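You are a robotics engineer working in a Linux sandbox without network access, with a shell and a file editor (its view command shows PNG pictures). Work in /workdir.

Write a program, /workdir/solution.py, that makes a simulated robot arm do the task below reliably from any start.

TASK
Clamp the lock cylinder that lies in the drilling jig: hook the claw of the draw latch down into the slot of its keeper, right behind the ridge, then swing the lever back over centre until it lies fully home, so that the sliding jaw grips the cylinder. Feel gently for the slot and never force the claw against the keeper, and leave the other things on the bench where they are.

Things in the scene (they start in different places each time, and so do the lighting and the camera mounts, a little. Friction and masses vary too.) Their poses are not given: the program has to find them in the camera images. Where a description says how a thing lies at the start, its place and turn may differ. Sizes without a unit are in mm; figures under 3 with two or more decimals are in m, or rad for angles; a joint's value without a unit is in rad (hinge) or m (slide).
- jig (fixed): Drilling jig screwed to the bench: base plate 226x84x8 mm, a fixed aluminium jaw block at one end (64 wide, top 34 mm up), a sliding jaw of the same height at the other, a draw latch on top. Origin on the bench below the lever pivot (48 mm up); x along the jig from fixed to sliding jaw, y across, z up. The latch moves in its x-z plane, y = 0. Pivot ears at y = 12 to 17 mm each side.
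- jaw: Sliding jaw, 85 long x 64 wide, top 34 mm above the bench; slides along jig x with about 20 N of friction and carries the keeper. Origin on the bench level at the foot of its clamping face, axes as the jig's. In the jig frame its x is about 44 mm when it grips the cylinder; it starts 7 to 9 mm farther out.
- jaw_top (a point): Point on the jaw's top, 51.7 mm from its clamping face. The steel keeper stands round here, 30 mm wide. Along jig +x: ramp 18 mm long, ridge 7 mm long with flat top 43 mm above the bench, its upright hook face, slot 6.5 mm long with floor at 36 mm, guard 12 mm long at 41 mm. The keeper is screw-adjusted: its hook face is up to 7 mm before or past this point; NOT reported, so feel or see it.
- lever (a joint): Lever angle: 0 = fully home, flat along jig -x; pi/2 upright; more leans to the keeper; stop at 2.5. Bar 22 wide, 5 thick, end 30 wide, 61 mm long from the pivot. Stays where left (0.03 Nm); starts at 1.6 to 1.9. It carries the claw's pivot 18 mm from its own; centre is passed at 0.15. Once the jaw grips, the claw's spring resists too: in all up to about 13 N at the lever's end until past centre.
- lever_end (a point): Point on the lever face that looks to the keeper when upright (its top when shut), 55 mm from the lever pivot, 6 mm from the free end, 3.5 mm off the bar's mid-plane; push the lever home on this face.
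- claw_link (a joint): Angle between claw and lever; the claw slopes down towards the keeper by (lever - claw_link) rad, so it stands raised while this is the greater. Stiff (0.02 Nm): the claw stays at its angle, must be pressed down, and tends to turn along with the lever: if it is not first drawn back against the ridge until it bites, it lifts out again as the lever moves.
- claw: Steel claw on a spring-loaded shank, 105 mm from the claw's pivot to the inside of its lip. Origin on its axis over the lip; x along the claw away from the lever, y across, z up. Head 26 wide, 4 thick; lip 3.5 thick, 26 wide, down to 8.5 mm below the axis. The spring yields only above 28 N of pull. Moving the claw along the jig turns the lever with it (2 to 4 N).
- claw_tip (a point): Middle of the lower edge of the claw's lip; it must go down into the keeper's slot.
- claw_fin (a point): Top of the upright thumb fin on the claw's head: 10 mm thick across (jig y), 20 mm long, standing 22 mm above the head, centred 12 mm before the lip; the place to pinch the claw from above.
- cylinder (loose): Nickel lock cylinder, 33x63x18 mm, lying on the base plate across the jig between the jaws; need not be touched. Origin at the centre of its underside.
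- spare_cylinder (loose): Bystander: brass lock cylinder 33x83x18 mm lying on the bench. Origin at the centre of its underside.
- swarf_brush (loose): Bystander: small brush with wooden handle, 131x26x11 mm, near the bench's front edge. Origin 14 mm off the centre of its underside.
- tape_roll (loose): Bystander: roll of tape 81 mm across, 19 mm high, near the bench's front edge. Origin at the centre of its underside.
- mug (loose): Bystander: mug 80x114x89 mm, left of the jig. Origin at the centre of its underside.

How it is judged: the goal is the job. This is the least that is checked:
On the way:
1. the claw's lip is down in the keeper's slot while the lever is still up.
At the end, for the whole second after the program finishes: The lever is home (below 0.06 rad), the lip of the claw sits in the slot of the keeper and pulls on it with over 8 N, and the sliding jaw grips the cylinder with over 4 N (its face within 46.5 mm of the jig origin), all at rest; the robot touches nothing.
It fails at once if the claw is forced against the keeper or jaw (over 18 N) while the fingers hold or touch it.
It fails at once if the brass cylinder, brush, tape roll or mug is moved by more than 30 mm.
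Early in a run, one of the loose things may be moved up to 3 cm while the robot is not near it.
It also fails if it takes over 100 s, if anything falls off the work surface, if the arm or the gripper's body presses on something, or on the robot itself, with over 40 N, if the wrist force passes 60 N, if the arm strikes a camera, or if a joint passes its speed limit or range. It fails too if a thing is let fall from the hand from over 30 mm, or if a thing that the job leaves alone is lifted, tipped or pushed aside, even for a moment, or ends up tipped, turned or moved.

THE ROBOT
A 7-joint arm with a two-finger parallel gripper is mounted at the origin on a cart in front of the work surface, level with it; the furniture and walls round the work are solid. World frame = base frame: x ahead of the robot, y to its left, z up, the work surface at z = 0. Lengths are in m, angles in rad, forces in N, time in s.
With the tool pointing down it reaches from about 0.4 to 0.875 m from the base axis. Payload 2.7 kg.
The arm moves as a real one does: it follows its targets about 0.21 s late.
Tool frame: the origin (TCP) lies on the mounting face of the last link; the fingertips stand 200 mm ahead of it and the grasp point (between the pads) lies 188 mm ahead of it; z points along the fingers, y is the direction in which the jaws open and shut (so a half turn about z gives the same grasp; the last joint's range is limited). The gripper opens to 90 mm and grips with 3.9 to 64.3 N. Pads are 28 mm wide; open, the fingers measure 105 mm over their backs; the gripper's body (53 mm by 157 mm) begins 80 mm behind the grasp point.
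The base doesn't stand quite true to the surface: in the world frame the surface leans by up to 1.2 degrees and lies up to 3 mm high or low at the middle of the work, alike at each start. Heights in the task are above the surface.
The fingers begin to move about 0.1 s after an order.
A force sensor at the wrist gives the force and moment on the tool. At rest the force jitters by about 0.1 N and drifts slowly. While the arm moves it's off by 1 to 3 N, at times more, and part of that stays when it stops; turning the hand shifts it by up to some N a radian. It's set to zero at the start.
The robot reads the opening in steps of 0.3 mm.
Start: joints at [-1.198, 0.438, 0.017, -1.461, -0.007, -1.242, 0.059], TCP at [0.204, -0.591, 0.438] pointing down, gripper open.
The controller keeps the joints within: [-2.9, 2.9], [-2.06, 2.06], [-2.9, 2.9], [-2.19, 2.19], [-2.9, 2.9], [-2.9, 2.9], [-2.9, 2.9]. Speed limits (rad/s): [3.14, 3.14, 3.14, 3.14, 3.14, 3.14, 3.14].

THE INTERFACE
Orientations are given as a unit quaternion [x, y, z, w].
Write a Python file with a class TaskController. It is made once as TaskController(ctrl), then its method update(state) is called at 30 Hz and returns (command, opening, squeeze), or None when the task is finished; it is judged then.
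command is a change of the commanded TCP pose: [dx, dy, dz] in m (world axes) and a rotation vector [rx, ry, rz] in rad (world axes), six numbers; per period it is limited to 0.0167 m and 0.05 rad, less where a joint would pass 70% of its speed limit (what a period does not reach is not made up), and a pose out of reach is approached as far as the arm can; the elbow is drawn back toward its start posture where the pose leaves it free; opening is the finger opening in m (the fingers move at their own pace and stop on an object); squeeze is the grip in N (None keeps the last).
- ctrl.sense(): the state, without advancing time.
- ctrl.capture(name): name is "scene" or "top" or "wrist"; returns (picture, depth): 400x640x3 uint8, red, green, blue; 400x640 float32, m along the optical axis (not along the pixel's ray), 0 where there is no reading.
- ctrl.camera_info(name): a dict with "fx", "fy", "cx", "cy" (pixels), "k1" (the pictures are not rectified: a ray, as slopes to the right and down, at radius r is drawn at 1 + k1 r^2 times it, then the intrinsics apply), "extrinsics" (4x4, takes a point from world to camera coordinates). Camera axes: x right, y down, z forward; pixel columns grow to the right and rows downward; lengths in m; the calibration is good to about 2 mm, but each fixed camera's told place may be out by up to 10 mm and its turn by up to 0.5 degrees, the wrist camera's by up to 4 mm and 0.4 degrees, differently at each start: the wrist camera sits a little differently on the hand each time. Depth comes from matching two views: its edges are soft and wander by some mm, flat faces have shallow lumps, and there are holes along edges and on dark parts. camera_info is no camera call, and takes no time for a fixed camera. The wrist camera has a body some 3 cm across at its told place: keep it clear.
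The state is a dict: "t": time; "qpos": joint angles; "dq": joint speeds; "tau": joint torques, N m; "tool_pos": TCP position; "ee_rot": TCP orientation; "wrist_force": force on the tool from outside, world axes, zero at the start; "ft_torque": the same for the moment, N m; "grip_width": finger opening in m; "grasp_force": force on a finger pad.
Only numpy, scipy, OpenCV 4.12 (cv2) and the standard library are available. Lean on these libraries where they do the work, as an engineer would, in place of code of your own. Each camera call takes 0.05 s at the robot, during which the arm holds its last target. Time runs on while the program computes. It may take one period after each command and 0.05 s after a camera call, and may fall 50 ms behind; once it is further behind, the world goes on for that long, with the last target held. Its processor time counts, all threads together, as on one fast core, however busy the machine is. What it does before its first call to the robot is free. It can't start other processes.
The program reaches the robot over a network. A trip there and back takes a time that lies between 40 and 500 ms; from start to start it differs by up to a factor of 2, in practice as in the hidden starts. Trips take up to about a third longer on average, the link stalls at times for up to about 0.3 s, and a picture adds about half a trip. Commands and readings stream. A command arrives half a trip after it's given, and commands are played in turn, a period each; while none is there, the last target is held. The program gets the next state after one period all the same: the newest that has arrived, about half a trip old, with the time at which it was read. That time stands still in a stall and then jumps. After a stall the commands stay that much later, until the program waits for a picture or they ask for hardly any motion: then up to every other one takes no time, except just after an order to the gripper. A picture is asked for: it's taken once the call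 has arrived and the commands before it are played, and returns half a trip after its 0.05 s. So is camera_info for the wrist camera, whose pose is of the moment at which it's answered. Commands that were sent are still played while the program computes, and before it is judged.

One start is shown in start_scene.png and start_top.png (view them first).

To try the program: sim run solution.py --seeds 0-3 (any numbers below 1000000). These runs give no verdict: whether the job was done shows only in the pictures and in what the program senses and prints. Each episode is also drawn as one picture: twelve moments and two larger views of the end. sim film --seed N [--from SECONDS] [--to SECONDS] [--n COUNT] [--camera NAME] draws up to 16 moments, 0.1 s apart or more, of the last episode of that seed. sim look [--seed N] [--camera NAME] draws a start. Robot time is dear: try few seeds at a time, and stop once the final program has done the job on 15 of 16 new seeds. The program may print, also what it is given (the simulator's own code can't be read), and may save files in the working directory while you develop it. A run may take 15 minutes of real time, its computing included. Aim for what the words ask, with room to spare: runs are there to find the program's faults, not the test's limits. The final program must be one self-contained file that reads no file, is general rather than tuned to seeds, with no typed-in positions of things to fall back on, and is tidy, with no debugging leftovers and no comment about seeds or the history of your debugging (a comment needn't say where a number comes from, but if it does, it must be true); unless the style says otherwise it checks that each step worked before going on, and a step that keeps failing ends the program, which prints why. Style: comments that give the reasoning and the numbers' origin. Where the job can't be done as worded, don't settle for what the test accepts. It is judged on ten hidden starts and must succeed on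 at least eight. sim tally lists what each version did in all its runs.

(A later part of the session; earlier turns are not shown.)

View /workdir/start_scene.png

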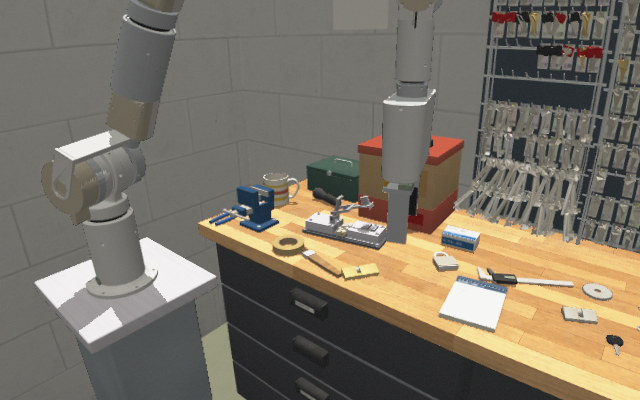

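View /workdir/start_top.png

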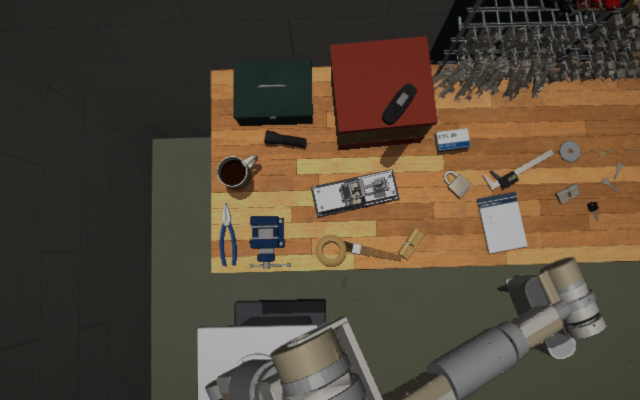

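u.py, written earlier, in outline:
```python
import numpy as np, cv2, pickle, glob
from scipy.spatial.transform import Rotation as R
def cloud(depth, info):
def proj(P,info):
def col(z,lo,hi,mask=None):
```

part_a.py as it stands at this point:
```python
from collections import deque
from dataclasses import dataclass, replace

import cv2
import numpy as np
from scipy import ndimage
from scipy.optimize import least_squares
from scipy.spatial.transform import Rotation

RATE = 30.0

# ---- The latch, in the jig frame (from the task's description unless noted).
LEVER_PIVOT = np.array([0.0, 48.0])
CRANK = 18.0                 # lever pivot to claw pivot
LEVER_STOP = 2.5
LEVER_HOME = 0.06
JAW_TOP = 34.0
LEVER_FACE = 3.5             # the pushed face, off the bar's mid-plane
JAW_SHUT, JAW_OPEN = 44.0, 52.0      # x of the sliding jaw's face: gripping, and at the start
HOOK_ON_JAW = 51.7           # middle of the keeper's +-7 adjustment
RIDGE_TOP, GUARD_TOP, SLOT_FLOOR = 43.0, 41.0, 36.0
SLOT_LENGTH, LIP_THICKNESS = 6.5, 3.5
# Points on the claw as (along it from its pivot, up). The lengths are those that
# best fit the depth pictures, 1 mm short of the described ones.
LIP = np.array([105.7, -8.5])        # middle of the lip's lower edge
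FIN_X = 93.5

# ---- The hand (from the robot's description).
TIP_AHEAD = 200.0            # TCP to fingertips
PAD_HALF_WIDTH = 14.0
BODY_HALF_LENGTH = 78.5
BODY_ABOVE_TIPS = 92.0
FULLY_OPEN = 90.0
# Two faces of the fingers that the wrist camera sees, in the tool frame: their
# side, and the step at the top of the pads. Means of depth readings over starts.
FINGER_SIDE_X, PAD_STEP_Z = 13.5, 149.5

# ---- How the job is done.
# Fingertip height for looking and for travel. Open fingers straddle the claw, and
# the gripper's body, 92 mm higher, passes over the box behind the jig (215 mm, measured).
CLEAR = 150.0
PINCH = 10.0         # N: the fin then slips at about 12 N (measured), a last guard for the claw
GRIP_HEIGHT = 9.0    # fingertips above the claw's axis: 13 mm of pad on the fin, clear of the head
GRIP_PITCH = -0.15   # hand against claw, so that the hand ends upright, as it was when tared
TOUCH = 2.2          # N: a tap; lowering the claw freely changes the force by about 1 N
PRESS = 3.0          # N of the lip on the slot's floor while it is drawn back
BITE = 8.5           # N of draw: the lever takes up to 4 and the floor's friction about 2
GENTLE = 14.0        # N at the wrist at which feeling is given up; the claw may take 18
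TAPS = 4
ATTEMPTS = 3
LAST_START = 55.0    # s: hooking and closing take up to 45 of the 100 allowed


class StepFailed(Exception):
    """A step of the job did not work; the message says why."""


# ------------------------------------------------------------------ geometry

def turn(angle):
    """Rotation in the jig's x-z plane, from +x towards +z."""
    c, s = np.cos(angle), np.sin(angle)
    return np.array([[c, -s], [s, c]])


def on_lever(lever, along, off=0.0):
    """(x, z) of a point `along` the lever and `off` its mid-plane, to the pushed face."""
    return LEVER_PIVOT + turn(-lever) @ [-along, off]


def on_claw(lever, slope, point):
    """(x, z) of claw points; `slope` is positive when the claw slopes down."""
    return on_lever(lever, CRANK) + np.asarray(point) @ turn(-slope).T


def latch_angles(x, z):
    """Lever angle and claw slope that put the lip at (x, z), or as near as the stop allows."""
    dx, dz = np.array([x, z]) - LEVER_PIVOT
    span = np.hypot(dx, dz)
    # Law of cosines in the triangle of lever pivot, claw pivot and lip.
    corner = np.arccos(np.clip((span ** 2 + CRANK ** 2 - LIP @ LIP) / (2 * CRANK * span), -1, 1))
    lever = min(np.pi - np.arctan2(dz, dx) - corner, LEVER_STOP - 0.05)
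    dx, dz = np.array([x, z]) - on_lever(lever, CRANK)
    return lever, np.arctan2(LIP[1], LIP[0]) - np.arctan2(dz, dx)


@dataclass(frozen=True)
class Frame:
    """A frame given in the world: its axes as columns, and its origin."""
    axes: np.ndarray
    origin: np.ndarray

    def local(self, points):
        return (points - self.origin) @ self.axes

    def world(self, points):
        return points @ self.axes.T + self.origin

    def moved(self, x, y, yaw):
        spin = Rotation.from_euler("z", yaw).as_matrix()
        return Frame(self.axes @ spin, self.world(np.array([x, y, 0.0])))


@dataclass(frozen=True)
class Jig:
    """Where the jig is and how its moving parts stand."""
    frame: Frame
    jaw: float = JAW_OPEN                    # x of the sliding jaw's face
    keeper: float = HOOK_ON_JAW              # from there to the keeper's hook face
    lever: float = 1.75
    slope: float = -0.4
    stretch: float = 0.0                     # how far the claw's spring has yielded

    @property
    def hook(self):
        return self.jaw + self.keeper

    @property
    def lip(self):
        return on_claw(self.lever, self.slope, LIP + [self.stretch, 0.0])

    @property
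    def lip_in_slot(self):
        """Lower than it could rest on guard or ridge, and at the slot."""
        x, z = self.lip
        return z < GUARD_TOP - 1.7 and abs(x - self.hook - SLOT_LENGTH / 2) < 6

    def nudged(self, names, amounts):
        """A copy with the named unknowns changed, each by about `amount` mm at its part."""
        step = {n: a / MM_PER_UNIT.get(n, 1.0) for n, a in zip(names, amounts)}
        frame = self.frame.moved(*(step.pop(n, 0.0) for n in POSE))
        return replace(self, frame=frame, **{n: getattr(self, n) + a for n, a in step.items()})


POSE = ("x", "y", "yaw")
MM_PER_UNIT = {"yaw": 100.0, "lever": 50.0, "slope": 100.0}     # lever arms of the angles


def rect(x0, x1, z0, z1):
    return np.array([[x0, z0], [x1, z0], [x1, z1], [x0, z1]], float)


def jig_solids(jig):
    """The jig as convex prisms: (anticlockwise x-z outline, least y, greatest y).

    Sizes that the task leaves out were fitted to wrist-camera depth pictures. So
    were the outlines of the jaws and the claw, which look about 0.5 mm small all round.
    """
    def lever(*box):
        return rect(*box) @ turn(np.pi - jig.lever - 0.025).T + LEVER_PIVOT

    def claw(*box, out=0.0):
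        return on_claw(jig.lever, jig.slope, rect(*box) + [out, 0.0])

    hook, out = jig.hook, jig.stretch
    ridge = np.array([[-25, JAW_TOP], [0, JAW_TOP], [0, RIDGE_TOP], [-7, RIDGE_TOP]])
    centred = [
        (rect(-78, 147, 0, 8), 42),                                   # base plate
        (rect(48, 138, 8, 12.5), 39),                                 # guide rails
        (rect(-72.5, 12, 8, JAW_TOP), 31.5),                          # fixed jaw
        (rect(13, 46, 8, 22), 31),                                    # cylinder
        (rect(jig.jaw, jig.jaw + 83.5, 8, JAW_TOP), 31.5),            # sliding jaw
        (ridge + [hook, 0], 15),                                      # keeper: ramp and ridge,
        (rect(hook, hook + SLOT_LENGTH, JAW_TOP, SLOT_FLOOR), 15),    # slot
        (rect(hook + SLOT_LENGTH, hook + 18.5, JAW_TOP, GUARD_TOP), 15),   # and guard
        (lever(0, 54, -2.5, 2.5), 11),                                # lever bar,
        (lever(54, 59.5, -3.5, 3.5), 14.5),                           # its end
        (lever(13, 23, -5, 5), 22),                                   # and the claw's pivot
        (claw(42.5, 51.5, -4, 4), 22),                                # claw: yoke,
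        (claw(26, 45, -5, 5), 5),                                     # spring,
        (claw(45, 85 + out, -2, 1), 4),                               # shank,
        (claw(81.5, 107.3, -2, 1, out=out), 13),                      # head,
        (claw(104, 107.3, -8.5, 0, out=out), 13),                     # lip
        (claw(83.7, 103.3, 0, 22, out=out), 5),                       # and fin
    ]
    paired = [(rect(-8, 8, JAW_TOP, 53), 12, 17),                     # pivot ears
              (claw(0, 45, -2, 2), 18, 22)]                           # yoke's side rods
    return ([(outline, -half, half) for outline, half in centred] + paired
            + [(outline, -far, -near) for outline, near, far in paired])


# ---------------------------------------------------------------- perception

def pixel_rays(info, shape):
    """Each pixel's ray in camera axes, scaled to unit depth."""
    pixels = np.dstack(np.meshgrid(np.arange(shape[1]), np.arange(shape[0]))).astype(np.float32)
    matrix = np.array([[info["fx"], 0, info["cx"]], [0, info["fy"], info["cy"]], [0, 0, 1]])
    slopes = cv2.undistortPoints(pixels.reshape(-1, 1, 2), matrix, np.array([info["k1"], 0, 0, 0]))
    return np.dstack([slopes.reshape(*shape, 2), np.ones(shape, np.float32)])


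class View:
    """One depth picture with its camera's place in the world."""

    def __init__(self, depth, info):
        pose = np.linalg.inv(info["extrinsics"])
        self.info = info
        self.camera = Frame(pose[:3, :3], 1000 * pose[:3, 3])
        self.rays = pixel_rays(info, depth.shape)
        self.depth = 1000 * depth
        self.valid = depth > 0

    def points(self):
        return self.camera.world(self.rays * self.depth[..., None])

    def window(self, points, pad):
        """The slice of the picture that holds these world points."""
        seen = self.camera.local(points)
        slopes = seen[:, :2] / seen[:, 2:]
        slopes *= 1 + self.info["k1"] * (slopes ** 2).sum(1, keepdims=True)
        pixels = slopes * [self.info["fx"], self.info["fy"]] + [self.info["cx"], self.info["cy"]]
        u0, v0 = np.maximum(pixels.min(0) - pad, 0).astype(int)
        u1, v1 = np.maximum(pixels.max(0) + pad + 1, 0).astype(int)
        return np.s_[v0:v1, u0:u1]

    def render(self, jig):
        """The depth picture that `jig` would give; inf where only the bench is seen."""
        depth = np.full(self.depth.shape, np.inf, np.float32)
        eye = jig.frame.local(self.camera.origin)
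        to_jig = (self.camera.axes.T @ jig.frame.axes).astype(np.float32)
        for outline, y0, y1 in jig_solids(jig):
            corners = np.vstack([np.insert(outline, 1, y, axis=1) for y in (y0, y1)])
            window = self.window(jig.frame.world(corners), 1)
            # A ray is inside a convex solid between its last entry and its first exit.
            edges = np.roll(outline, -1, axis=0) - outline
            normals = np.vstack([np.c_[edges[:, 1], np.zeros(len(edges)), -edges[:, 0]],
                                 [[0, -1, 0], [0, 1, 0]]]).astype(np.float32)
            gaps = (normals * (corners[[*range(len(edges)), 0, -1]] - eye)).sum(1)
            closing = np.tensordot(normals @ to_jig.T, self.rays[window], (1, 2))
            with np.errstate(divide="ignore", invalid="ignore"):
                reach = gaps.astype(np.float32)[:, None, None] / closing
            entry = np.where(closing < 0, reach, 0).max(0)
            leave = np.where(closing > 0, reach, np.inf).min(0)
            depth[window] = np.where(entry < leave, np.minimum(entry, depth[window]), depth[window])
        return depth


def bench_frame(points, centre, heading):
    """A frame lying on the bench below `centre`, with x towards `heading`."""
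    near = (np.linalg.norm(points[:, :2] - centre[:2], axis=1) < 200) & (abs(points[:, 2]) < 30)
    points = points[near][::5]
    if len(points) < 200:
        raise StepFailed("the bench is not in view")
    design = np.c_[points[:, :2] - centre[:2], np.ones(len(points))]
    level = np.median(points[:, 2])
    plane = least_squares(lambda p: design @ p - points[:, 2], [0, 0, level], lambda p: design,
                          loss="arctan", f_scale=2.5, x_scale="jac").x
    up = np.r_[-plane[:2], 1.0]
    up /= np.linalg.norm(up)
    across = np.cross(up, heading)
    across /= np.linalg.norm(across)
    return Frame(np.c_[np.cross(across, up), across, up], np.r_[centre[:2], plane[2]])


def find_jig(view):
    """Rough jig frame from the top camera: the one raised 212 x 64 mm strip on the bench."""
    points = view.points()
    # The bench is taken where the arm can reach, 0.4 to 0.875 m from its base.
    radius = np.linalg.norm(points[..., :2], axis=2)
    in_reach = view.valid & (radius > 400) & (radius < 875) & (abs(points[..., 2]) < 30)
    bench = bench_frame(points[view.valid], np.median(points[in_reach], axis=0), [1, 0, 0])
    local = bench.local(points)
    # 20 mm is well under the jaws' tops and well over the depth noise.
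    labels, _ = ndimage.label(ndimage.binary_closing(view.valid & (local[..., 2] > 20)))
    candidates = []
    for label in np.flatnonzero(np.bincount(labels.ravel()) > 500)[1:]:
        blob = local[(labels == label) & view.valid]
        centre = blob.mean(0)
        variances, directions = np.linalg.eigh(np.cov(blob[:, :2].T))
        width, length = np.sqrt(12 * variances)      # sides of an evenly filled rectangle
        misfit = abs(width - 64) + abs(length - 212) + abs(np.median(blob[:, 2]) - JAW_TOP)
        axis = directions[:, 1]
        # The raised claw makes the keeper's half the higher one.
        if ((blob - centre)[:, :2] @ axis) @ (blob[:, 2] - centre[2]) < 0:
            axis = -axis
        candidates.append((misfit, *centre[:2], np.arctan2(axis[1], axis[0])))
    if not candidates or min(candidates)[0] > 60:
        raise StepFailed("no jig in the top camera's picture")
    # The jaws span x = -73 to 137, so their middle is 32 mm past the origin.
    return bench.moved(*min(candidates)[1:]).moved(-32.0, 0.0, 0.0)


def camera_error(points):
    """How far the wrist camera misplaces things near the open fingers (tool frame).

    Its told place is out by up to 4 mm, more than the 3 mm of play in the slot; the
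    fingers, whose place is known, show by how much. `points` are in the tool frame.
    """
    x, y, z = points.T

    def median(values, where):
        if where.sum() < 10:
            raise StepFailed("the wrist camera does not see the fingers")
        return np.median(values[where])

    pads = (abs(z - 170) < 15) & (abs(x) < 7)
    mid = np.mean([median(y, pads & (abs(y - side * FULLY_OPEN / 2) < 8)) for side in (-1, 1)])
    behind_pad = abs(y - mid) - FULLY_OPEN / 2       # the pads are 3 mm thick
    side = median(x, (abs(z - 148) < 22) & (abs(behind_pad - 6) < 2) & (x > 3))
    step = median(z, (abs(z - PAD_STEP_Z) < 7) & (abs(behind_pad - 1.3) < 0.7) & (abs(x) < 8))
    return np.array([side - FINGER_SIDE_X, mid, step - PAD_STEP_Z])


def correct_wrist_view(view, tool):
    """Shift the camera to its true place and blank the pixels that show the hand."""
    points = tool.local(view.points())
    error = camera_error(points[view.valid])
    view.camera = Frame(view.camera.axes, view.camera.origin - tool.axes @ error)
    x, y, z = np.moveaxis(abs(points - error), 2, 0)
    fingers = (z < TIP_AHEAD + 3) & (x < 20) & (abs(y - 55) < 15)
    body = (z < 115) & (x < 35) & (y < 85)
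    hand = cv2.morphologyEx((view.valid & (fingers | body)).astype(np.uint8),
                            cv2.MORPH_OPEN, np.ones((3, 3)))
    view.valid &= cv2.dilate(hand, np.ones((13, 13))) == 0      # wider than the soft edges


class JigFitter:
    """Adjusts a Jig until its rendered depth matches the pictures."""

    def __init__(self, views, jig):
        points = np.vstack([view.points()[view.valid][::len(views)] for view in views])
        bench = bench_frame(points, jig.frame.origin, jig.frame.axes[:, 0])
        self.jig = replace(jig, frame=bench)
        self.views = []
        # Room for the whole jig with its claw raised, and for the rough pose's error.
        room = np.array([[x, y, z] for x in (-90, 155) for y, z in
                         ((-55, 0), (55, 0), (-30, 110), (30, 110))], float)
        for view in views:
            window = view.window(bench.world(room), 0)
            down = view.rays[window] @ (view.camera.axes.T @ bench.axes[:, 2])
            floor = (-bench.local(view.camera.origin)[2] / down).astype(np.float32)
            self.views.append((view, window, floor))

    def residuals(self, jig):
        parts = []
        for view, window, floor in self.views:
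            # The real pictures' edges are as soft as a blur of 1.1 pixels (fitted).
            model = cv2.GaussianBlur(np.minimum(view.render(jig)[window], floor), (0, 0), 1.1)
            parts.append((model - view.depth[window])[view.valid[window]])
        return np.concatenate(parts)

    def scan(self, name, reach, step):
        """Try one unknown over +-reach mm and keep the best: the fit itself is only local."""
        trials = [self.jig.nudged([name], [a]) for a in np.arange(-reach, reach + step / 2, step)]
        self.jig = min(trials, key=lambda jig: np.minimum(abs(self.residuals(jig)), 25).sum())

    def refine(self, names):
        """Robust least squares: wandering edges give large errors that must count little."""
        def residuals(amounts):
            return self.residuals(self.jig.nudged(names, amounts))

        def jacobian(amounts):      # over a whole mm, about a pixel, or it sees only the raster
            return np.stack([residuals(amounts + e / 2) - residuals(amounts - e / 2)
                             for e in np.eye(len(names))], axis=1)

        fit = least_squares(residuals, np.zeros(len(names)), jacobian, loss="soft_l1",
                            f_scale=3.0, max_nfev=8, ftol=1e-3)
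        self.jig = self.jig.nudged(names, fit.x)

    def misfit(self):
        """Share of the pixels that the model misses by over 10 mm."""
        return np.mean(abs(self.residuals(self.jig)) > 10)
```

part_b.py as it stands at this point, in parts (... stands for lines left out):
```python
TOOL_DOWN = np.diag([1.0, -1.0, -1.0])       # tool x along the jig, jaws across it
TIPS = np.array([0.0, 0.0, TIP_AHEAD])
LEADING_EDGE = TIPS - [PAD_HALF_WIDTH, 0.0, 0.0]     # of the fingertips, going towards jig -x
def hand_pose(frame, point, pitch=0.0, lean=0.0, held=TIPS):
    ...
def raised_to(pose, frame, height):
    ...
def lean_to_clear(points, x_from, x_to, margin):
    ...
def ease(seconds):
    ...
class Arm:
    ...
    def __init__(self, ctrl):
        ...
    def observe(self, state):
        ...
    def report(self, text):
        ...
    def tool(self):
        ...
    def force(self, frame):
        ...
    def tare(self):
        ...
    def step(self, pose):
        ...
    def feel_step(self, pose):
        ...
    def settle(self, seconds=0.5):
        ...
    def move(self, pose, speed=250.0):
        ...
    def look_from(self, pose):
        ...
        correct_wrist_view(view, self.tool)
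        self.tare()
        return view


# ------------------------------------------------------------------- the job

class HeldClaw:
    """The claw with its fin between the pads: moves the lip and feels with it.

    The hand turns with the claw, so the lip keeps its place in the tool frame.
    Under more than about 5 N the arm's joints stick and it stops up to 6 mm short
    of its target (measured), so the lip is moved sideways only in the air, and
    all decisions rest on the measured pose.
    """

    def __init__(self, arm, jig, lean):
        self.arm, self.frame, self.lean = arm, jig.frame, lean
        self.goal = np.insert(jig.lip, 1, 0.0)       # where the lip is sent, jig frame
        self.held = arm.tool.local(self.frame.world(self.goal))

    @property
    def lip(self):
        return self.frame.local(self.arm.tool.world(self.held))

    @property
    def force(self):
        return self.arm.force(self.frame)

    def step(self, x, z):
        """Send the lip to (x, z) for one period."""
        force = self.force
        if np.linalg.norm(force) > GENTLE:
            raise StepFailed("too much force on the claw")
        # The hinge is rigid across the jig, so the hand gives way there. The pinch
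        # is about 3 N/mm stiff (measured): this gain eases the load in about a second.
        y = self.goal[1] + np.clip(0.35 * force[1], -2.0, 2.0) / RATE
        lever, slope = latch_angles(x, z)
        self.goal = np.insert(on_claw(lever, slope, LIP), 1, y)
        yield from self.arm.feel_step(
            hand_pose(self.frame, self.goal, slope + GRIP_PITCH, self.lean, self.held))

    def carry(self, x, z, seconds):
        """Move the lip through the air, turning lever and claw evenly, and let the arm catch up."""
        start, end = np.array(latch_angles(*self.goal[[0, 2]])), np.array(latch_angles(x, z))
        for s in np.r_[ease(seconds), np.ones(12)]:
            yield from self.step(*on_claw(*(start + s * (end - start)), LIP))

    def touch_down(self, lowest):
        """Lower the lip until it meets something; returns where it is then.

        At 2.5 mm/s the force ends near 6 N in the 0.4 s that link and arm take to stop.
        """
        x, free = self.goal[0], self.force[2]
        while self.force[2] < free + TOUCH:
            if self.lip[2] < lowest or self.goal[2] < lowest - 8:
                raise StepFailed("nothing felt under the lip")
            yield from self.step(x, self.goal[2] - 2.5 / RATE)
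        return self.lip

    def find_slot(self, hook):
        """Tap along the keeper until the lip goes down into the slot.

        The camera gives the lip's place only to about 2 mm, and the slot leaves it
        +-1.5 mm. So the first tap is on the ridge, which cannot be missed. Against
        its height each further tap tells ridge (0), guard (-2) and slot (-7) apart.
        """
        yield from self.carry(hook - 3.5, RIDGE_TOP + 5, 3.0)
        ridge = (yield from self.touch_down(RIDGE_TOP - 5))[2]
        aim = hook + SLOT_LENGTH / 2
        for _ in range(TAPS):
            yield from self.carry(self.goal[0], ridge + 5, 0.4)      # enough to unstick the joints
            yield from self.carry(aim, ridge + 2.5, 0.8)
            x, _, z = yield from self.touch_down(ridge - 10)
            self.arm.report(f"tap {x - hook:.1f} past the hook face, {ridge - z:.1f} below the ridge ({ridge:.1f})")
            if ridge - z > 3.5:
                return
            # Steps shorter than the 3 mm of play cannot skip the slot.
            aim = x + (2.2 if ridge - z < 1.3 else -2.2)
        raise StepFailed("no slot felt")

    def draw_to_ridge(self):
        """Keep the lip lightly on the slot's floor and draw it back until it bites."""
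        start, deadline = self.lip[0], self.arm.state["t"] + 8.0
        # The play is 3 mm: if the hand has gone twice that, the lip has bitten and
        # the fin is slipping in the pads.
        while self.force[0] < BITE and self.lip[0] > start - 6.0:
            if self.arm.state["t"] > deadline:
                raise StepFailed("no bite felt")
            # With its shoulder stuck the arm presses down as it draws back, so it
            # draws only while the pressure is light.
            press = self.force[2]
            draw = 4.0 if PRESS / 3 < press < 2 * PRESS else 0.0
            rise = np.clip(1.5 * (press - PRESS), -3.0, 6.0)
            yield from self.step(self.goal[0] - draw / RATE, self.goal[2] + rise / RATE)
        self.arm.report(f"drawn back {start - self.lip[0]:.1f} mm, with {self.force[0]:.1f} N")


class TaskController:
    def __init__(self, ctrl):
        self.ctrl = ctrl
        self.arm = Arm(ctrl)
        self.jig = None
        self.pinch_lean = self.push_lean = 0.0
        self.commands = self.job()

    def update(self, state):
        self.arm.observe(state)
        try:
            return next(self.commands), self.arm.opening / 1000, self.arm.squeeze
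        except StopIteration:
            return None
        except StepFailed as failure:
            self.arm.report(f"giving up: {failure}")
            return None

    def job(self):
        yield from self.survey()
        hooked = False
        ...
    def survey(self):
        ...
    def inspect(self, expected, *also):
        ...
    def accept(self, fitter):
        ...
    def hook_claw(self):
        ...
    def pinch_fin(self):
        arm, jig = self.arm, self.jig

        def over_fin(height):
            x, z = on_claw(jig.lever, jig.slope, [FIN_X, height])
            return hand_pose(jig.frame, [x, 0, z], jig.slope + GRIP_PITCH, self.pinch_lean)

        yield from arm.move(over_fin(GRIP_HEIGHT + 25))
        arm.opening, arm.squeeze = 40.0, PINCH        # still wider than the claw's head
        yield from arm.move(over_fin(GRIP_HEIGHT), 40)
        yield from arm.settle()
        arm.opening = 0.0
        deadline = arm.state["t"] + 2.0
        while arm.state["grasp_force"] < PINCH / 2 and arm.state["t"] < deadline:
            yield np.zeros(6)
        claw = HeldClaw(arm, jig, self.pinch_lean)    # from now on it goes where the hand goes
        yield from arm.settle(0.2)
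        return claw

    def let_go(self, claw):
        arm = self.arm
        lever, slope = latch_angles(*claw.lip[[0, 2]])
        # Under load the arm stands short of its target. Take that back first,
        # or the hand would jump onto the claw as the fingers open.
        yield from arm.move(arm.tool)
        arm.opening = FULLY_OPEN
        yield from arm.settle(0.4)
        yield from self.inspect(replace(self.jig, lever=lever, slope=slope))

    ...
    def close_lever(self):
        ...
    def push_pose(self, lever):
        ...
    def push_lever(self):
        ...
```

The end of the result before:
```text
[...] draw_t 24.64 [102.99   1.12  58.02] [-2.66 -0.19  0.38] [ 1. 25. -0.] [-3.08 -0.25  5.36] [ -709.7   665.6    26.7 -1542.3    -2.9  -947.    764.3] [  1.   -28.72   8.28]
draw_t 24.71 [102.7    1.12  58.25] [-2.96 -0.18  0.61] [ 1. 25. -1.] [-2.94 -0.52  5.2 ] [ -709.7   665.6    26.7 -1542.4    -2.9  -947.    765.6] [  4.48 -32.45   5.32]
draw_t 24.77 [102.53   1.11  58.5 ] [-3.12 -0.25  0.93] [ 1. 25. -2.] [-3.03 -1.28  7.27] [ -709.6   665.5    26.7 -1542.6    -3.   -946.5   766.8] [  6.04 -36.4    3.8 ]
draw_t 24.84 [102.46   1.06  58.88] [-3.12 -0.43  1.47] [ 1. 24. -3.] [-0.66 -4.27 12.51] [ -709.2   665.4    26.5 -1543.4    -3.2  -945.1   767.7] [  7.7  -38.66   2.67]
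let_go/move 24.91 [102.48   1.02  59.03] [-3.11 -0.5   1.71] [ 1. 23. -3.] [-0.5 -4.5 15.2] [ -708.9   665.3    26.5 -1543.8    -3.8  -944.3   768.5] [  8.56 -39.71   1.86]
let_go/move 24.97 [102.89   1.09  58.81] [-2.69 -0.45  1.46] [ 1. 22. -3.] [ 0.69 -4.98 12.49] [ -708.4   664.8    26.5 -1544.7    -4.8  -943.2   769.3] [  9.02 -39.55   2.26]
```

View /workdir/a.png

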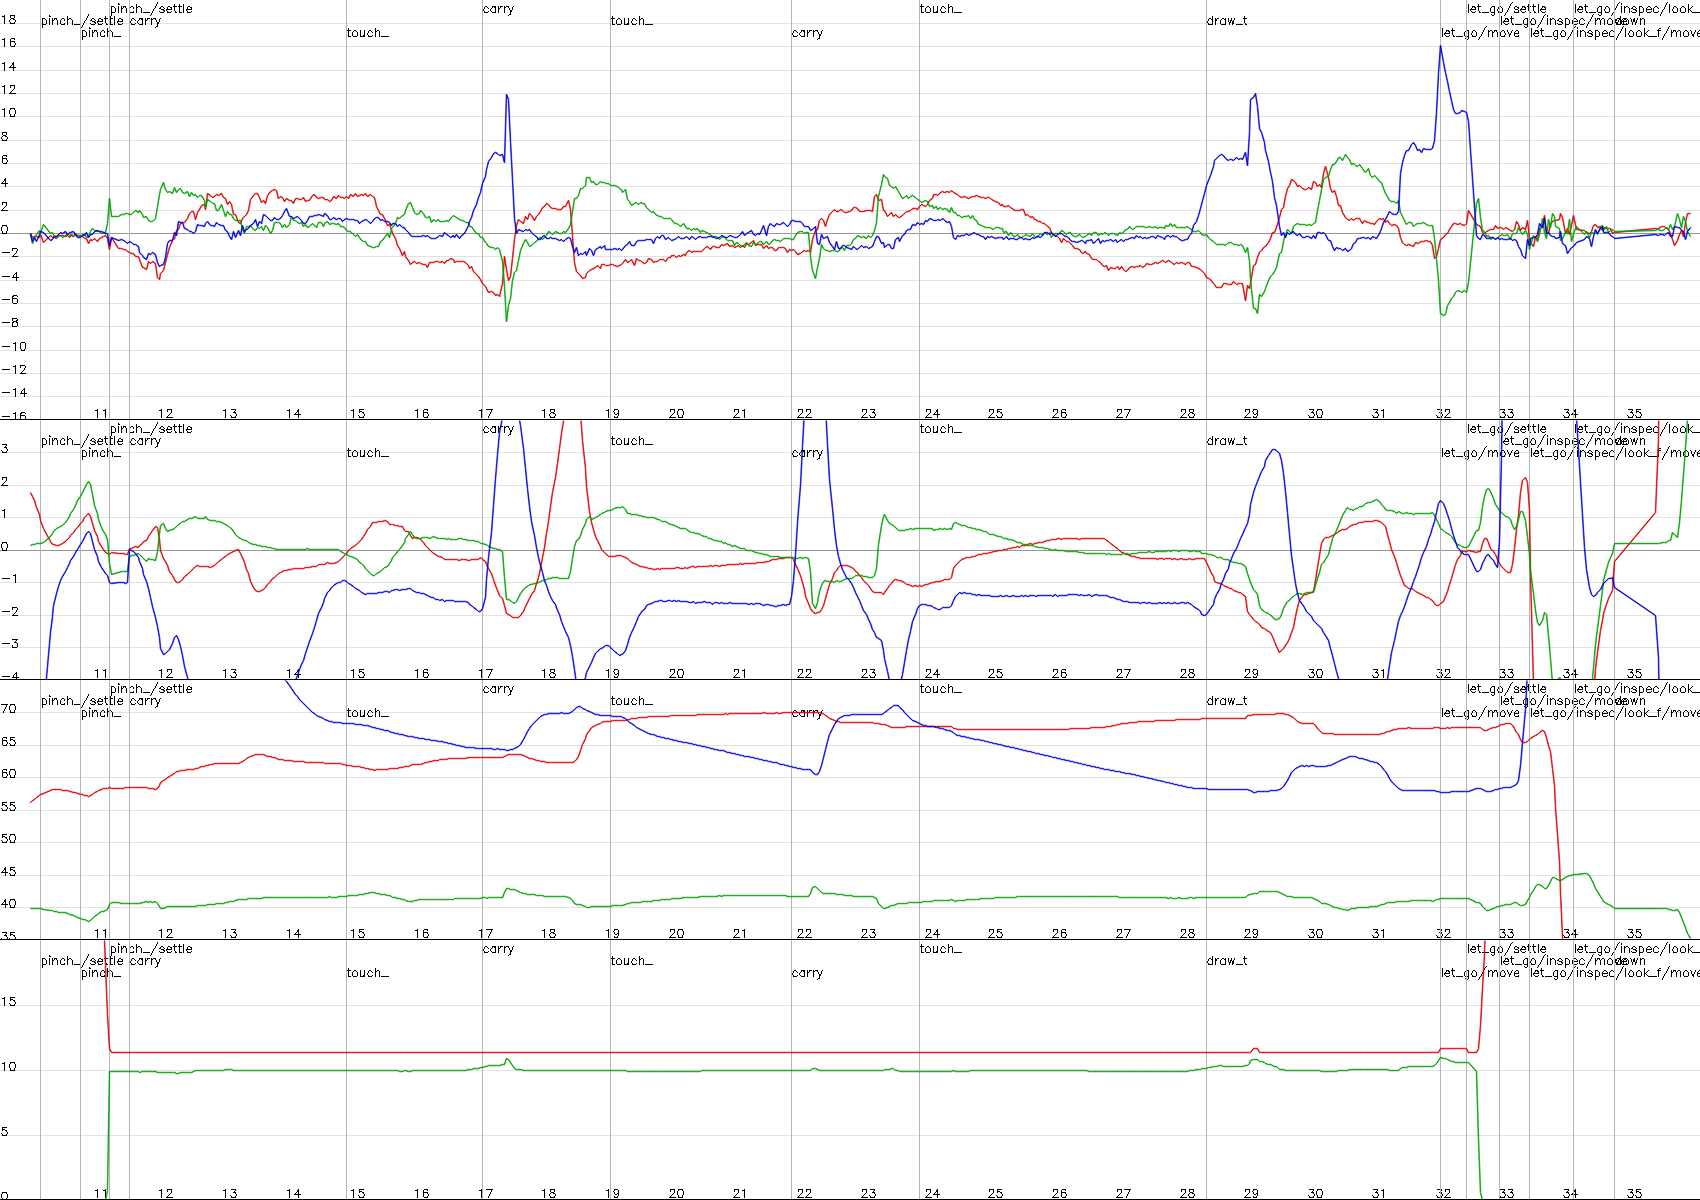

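```bash
cd /workdir; python3 - <<'E'
def rep(s,a,b):
    assert s.count(a)==1,a
    return s.replace(a,b)
a=open('part_a.py').read()
i=a.index('def latch_angles'); j=a.index('@dataclass(frozen=True)\nclass Frame')
a=a[:i]+'''def latch_angles(place, point=LIP):
    """Lever angle and claw slope that put a claw point at (x, z), or as near as the stop allows."""
    dx, dz = place - LEVER_PIVOT
    span = np.hypot(dx, dz)
    # Law of cosines in the triangle of lever pivot, claw pivot and point.
    cosine = (span ** 2 + CRANK ** 2 - point @ point) / (2 * CRANK * span)
    lever = np.pi - np.arctan2(dz, dx) - np.arccos(np.clip(cosine, -1, 1))
    lever = min(lever, LEVER_STOP - 0.1)       # 0.1 rad is about the camera's 1.5 mm of error
    dx, dz = place - on_lever(lever, CRANK)
    return lever, np.arctan2(point[1], point[0]) - np.arctan2(dz, dx)


'''+a[j:]
a=rep(a,'''# Points on the claw as (along it from its pivot, up). The lengths are those that
# best fit the depth pictures, 1 mm short of the described ones.
LIP = np.array([105.7, -8.5])        # middle of the lip's lower edge
FIN_X = 93.5
''','''# Points on the claw as (along it from its pivot, up). They go with the outline fitted
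# to depth pictures, and are about 1 mm shorter and lower than the described ones.
LIP = np.array([105.7, -9.7])        # middle of the lip's lower edge
FIN = np.array([93.5, 15.5])         # middle of the fin's upper 13 mm, which the pads take
''')
i=a.index('PINCH = 10.0'); j=a.index('GENTLE =')
a=a[:i]+'''PINCH = 8.0          # N: the fin then slips at some 10 to 13 N (measured), a last guard for the claw
GRIP_DEPTH = 6.5     # fingertips below FIN, which leaves them 7 mm over the claw's head
GRIP_PITCH = -0.07   # hand against claw, so that the hand ends upright, as it was when tared
TOUCH = 3.2          # N: a tap; lowering the claw through the air reads up to 2
BITE = 8.0           # N of draw: twice the most that turning the lever takes
'''+a[j:]
a=rep(a,"jig.lever - 0.025","jig.lever")
a=rep(a,"(claw(104, 107.3, -8.5, 0, out=out), 13), ","(claw(104, 107.3, -9.5, 0, out=out), 13), ")
a=rep(a,"z < GUARD_TOP - 1.7","z < GUARD_TOP - 2")
open('part_a.py','w').write(a)
b=open('part_b.py').read()
i=b.index('class HeldClaw'); j=b.index('class TaskController')
b=b[:i]+'''class HeldClaw:
    """The claw with its fin between the pads: moves the lip and feels with it.

    The arm's joints have much friction. Under more than about 5 N they stick, up
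    to 6 mm short of the target (measured), and dragging the lip would press it down
    hard. So the lip moves sideways only in the air, and all decisions rest on the
    measured pose.
    """

    def __init__(self, arm, jig, lean):
        self.arm, self.frame, self.lean = arm, jig.frame, lean
        self.goal = jig.lip              # (x, z) to which the lip is sent
        self.y = 0.0
        self.pitch = jig.slope + GRIP_PITCH
        fin = np.insert(on_claw(jig.lever, jig.slope, FIN), 1, 0.0)
        self.held = arm.tool.local(self.frame.world(fin))

    @property
    def fin(self):
        return self.frame.local(self.arm.tool.world(self.held))[[0, 2]]

    @property
    def lip(self):
        return on_claw(*latch_angles(self.fin, FIN), LIP)

    @property
    def force(self):
        return self.arm.force(self.frame)

    def step(self, goal):
        """Send the lip to `goal` for one period."""
        force = self.force
        if np.linalg.norm(force) > GENTLE:
            raise StepFailed("too much force on the claw")
        # The hinge is rigid across the jig, so the hand gives way there. The pinch
        # is about 3 N/mm stiff (measured): this gain eases the load in about a second.
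        self.y += np.clip(0.35 * force[1], -2.0, 2.0) / RATE
        self.goal = goal
        fin = np.insert(on_claw(*latch_angles(goal), FIN), 1, self.y)
        yield from self.arm.feel_step(hand_pose(self.frame, fin, self.pitch, self.lean, self.held))

    def carry(self, goal, seconds, turn_hand=False):
        """Move the lip through the air, turning lever and claw evenly, and let the arm catch up.

        The hand turns with the claw only for the long way down. Near the keeper it
        lets the fin swivel between the pads: turning takes large moves of all the
        joints, and they would jolt the lip as they came unstuck one by one.
        """
        start, end = np.array(latch_angles(self.goal)), np.array(latch_angles(np.array(goal)))
        for s in np.r_[ease(seconds), np.ones(12)]:
            lever, slope = start + s * (end - start)
            if turn_hand:
                self.pitch = slope + GRIP_PITCH
            yield from self.step(on_claw(lever, slope, LIP))

    def lower(self, lowest):
        """Lower the lip until it meets something or is down to `lowest`; returns where it is.

        At 2.5 mm/s the force ends near 7 N in the 0.4 s that link and arm take to stop.
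        """
        while self.force[2] < TOUCH and self.lip[1] > lowest:
            if self.goal[1] < lowest - 8:
                raise StepFailed("the claw does not come down")
            yield from self.step(self.goal - [0.0, 2.5 / RATE])
        return self.lip

    def find_slot(self, hook):
        """Tap along the keeper until the lip goes down into the slot.

        The camera gives the lip's place only to about 2 mm, and the slot leaves it
        +-1.5 mm. So the first tap is on the middle of the ridge, which is hard to miss.
        Against its height each further tap tells ridge (0), guard (-2) and slot (-7) apart.
        """
        yield from self.carry([hook - 3.5, RIDGE_TOP + 5], 3.0, turn_hand=True)
        _, ridge = yield from self.lower(RIDGE_TOP - 4)
        if abs(ridge - RIDGE_TOP) >= 4:
            raise StepFailed("the ridge is not felt where it was seen")
        aim = hook + SLOT_LENGTH / 2
        for _ in range(TAPS):
            yield from self.carry([self.goal[0], ridge + 5], 0.4)    # enough to unstick the joints
            yield from self.carry([aim, ridge + 3], 0.8)
            # Stopping at 5 mm, the lagging arm comes to rest just over the slot's floor.
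            x, z = yield from self.lower(ridge - 5)
            self.arm.report(f"tap {x - hook:.1f} past the hook face, {ridge - z:.1f} below the ridge ({ridge:.1f})")
            if ridge - z > 4:
                return
            # Steps shorter than the 3 mm of play cannot skip the slot.
            aim = self.goal[0] + (2.2 if ridge - z < 1.2 else -2.2)
        raise StepFailed("no slot felt")

    def draw_to_ridge(self):
        """Draw the lip back along the slot until it bites on the hook face."""
        start, deadline = self.fin[0], self.arm.state["t"] + 8.0
        # The play is 3 mm: if the hand has gone twice that, the lip has bitten and
        # the fin is slipping in the pads.
        while self.force[0] < BITE and self.fin[0] > start - 6.0:
            if self.arm.state["t"] > deadline:
                raise StepFailed("no bite felt")
            # With its shoulder stuck the arm sinks as it draws back. That seats the
            # lip on the floor; more than 4 N of it is eased off.
            rise = np.clip(1.5 * (self.force[2] - 4.0), 0.0, 5.0)
            yield from self.step(self.goal + np.array([-3.0, rise]) / RATE)
        self.arm.report(f"drawn back {start - self.fin[0]:.1f} mm, with {self.force[0]:.1f} N")


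'''+b[j:]
b=rep(b,"on_claw(jig.lever, jig.slope, [FIN_X, height])","on_claw(jig.lever, jig.slope, FIN + [0.0, height - GRIP_DEPTH])")
b=rep(b,"over_fin(GRIP_HEIGHT + 25)","over_fin(25.0)")
b=rep(b,"over_fin(GRIP_HEIGHT)","over_fin(0.0)")
b=rep(b,"latch_angles(*claw.lip[[0, 2]])","latch_angles(claw.fin, FIN)")
open('part_b.py','w').write(b)
E
cat > pk.py <<'E'
from u import *
import sys,os
for f in sorted(glob.glob('data/r_*'),key=os.path.getmtime)[-int(sys.argv[1]):]:
    log,ax,o,J,V=pickle.load(open(f,'rb')); out=[]; z=None; last=None
    for l in log:
        F=l[1]['wrist_force']@ax
        if l[0].endswith('look_f/settle'): z=F; continue
        if z is None: continue
        k=l[0].split('/')[0]
        if k!=last: out.append([k,0,None]); last=k
        n=np.linalg.norm((F-z)[[0,2]])
        if n>out[-1][1]: out[-1][1:]=n,(F-z)
    print(f,' '.join('%s:%.0f'%(k[:5],n) for k,n,_ in out if k not in('survey',)))
E
cat part_a.py part_b.py dbg.py > e.py; sim run e.py --seeds 2,4,6,7; python3 pk.py 4; python3 pl.py data/r_472_335.pkl 10 30
```

View /workdir/a.png

```text
seed 2: ran (42.71 s, 2.52 s of it while the program computed)
  peaks (forces smoothed over 0.04 s; joint_speed as a share of its limit): {'wrist_N': 17.15, 'joint_speed': 0.34}
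  printed:
          keeper 55.7 slope -0.46 stretch 0.0 misfit 0.054 [ 472. -334.    2.] yaw 7 lean 0.00 0.00
      7.1 s  seen: lever 1.82 rad, jaw at 55.1, lip -7.3 past the hook face and 103.7 high
     23.5 s  tap 3.8 past the hook face, 5.1 below the ridge (43.8)
     25.8 s  drawn back 1.6 mm, with 8.5 N
          keeper 55.7 slope 0.16 stretch 0.0 misfit 0.030 [ 472. -334.    2.] yaw 7 lean 0.00 0.00
     29.0 s  seen: lever 2.16 rad, jaw at 55.1, lip 2.0 past the hook face and 37.0 high
          keeper 55.7 slope 0.02 stretch 16.2 misfit 0.035 [ 472. -334.    1.] yaw 7 lean 0.00 0.00
     40.8 s  seen: lever -0.02 rad, jaw at 46.5, lip 1.5 past the hook face and 36.2 high
     40.8 s  clamped
seed 4: ran (40.79 s, 2.55 s of it while the program computed)
  peaks (forces smoothed over 0.04 s; joint_speed as a share of its limit): {'wrist_N': 15.22, 'joint_speed': 0.39}
  printed:
          keeper 54.5 slope -0.32 stretch 0.0 misfit 0.049 [ 507. -245.    1.] yaw 18 lean 0.00 0.00
      7.5 s  seen: lever 1.81 rad, jaw at 53.9, lip -0.6 past the hook face and 89.2 high
     22.8 s  tap 4.2 past the hook face, 5.0 below the ridge (44.8)
     24.8 s  drawn back 3.0 mm, with 8.7 N
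          keeper 54.5 slope 0.16 stretch 0.0 misfit 0.028 [ 507. -245.    1.] yaw 18 lean 0.17 0.18
     27.7 s  seen: lever 1.99 rad, jaw at 53.9, lip 1.6 past the hook face and 37.6 high
          keeper 54.5 slope 0.02 stretch 12.5 misfit 0.041 [ 507. -245.    0.] yaw 18 lean 0.17 0.18
     39.0 s  seen: lever -0.01 rad, jaw at 45.5, lip 0.1 past the hook face and 36.0 high
     39.0 s  clamped
seed 6: ran (43.32 s, 2.53 s of it while the program computed)
  peaks (forces smoothed over 0.04 s; joint_speed as a share of its limit): {'wrist_N': 15.77, 'joint_speed': 0.36}
  printed:
          keeper 56.3 slope -0.44 stretch 0.0 misfit 0.041 [ 476. -298.    1.] yaw 2 lean 0.00 0.00
      7.5 s  seen: lever 1.69 rad, jaw at 55.6, lip -10.1 past the hook face and 102.4 high
     23.9 s  tap 3.7 past the hook face, 5.0 below the ridge (43.6)
     26.1 s  drawn back 1.3 mm, with 8.4 N
          keeper 56.3 slope 0.14 stretch 0.0 misfit 0.041 [ 476. -298.    1.] yaw 2 lean 0.00 0.00
     29.3 s  seen: lever 2.21 rad, jaw at 55.6, lip 2.1 past the hook face and 37.7 high
          keeper 56.3 slope 0.01 stretch 15.3 misfit 0.039 [ 476. -298.    1.] yaw 2 lean 0.00 0.00
     41.5 s  seen: lever -0.01 rad, jaw at 45.9, lip 0.8 past the hook face and 36.8 high
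     41.5 s  clamped
seed 7: ran (40.56 s, 2.4 s of it while the program computed)
  peaks (forces smoothed over 0.04 s; joint_speed as a share of its limit): {'wrist_N': 14.91, 'joint_speed': 0.3}
  printed:
          keeper 47.7 slope -0.28 stretch 0.0 misfit 0.035 [ 537. -185.    1.] yaw -11 lean 0.00 0.00
      8.0 s  seen: lever 1.87 rad, jaw at 54.5, lip 7.3 past the hook face and 85.5 high
     23.5 s  tap 3.3 past the hook face, 5.0 below the ridge (45.0)
     25.3 s  drawn back 1.1 mm, with 8.0 N
          keeper 47.7 slope 0.19 stretch 0.0 misfit 0.045 [ 537. -185.    1.] yaw -11 lean 0.07 0.24
     28.3 s  seen: lever 1.64 rad, jaw at 54.5, lip 1.2 past the hook face and 36.9 high
          keeper 47.7 slope 0.01 stretch 7.3 misfit 0.028 [ 537. -185.    0.] yaw -11 lean 0.07 0.24
     38.7 s  seen: lever -0.01 rad, jaw at 45.4, lip 1.8 past the hook face and 36.7 high
     38.7 s  clamped
seed 2 drawn, picture: /workdir/pics/film_18_2.png
seed 4 drawn, picture: /workdir/pics/film_18_4.png
seed 6 drawn, picture: /workdir/pics/film_18_6.png
seed 7 drawn, picture: /workdir/pics/film_18_7.png
4 run
data/r_537_185.pkl down:2 pinch:2 carry:4 lower:5 carry:8 lower:3 draw_:8 let_g:10 push_:10 move:15 inspe:12 :0
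data/r_507_245.pkl down:1 pinch:4 carry:5 lower:6 carry:9 lower:3 draw_:12 let_g:11 push_:14 move:15 inspe:12 :0
data/r_472_334.pkl down:2 pinch:1 carry:5 lower:5 carry:8 lower:3 draw_:10 let_g:11 push_:14 move:18 inspe:17 :0
data/r_476_298.pkl down:2 pinch:4 carry:4 lower:5 carry:8 lower:3 draw_:10 let_g:11 push_:12 move:16 inspe:15 :1
```

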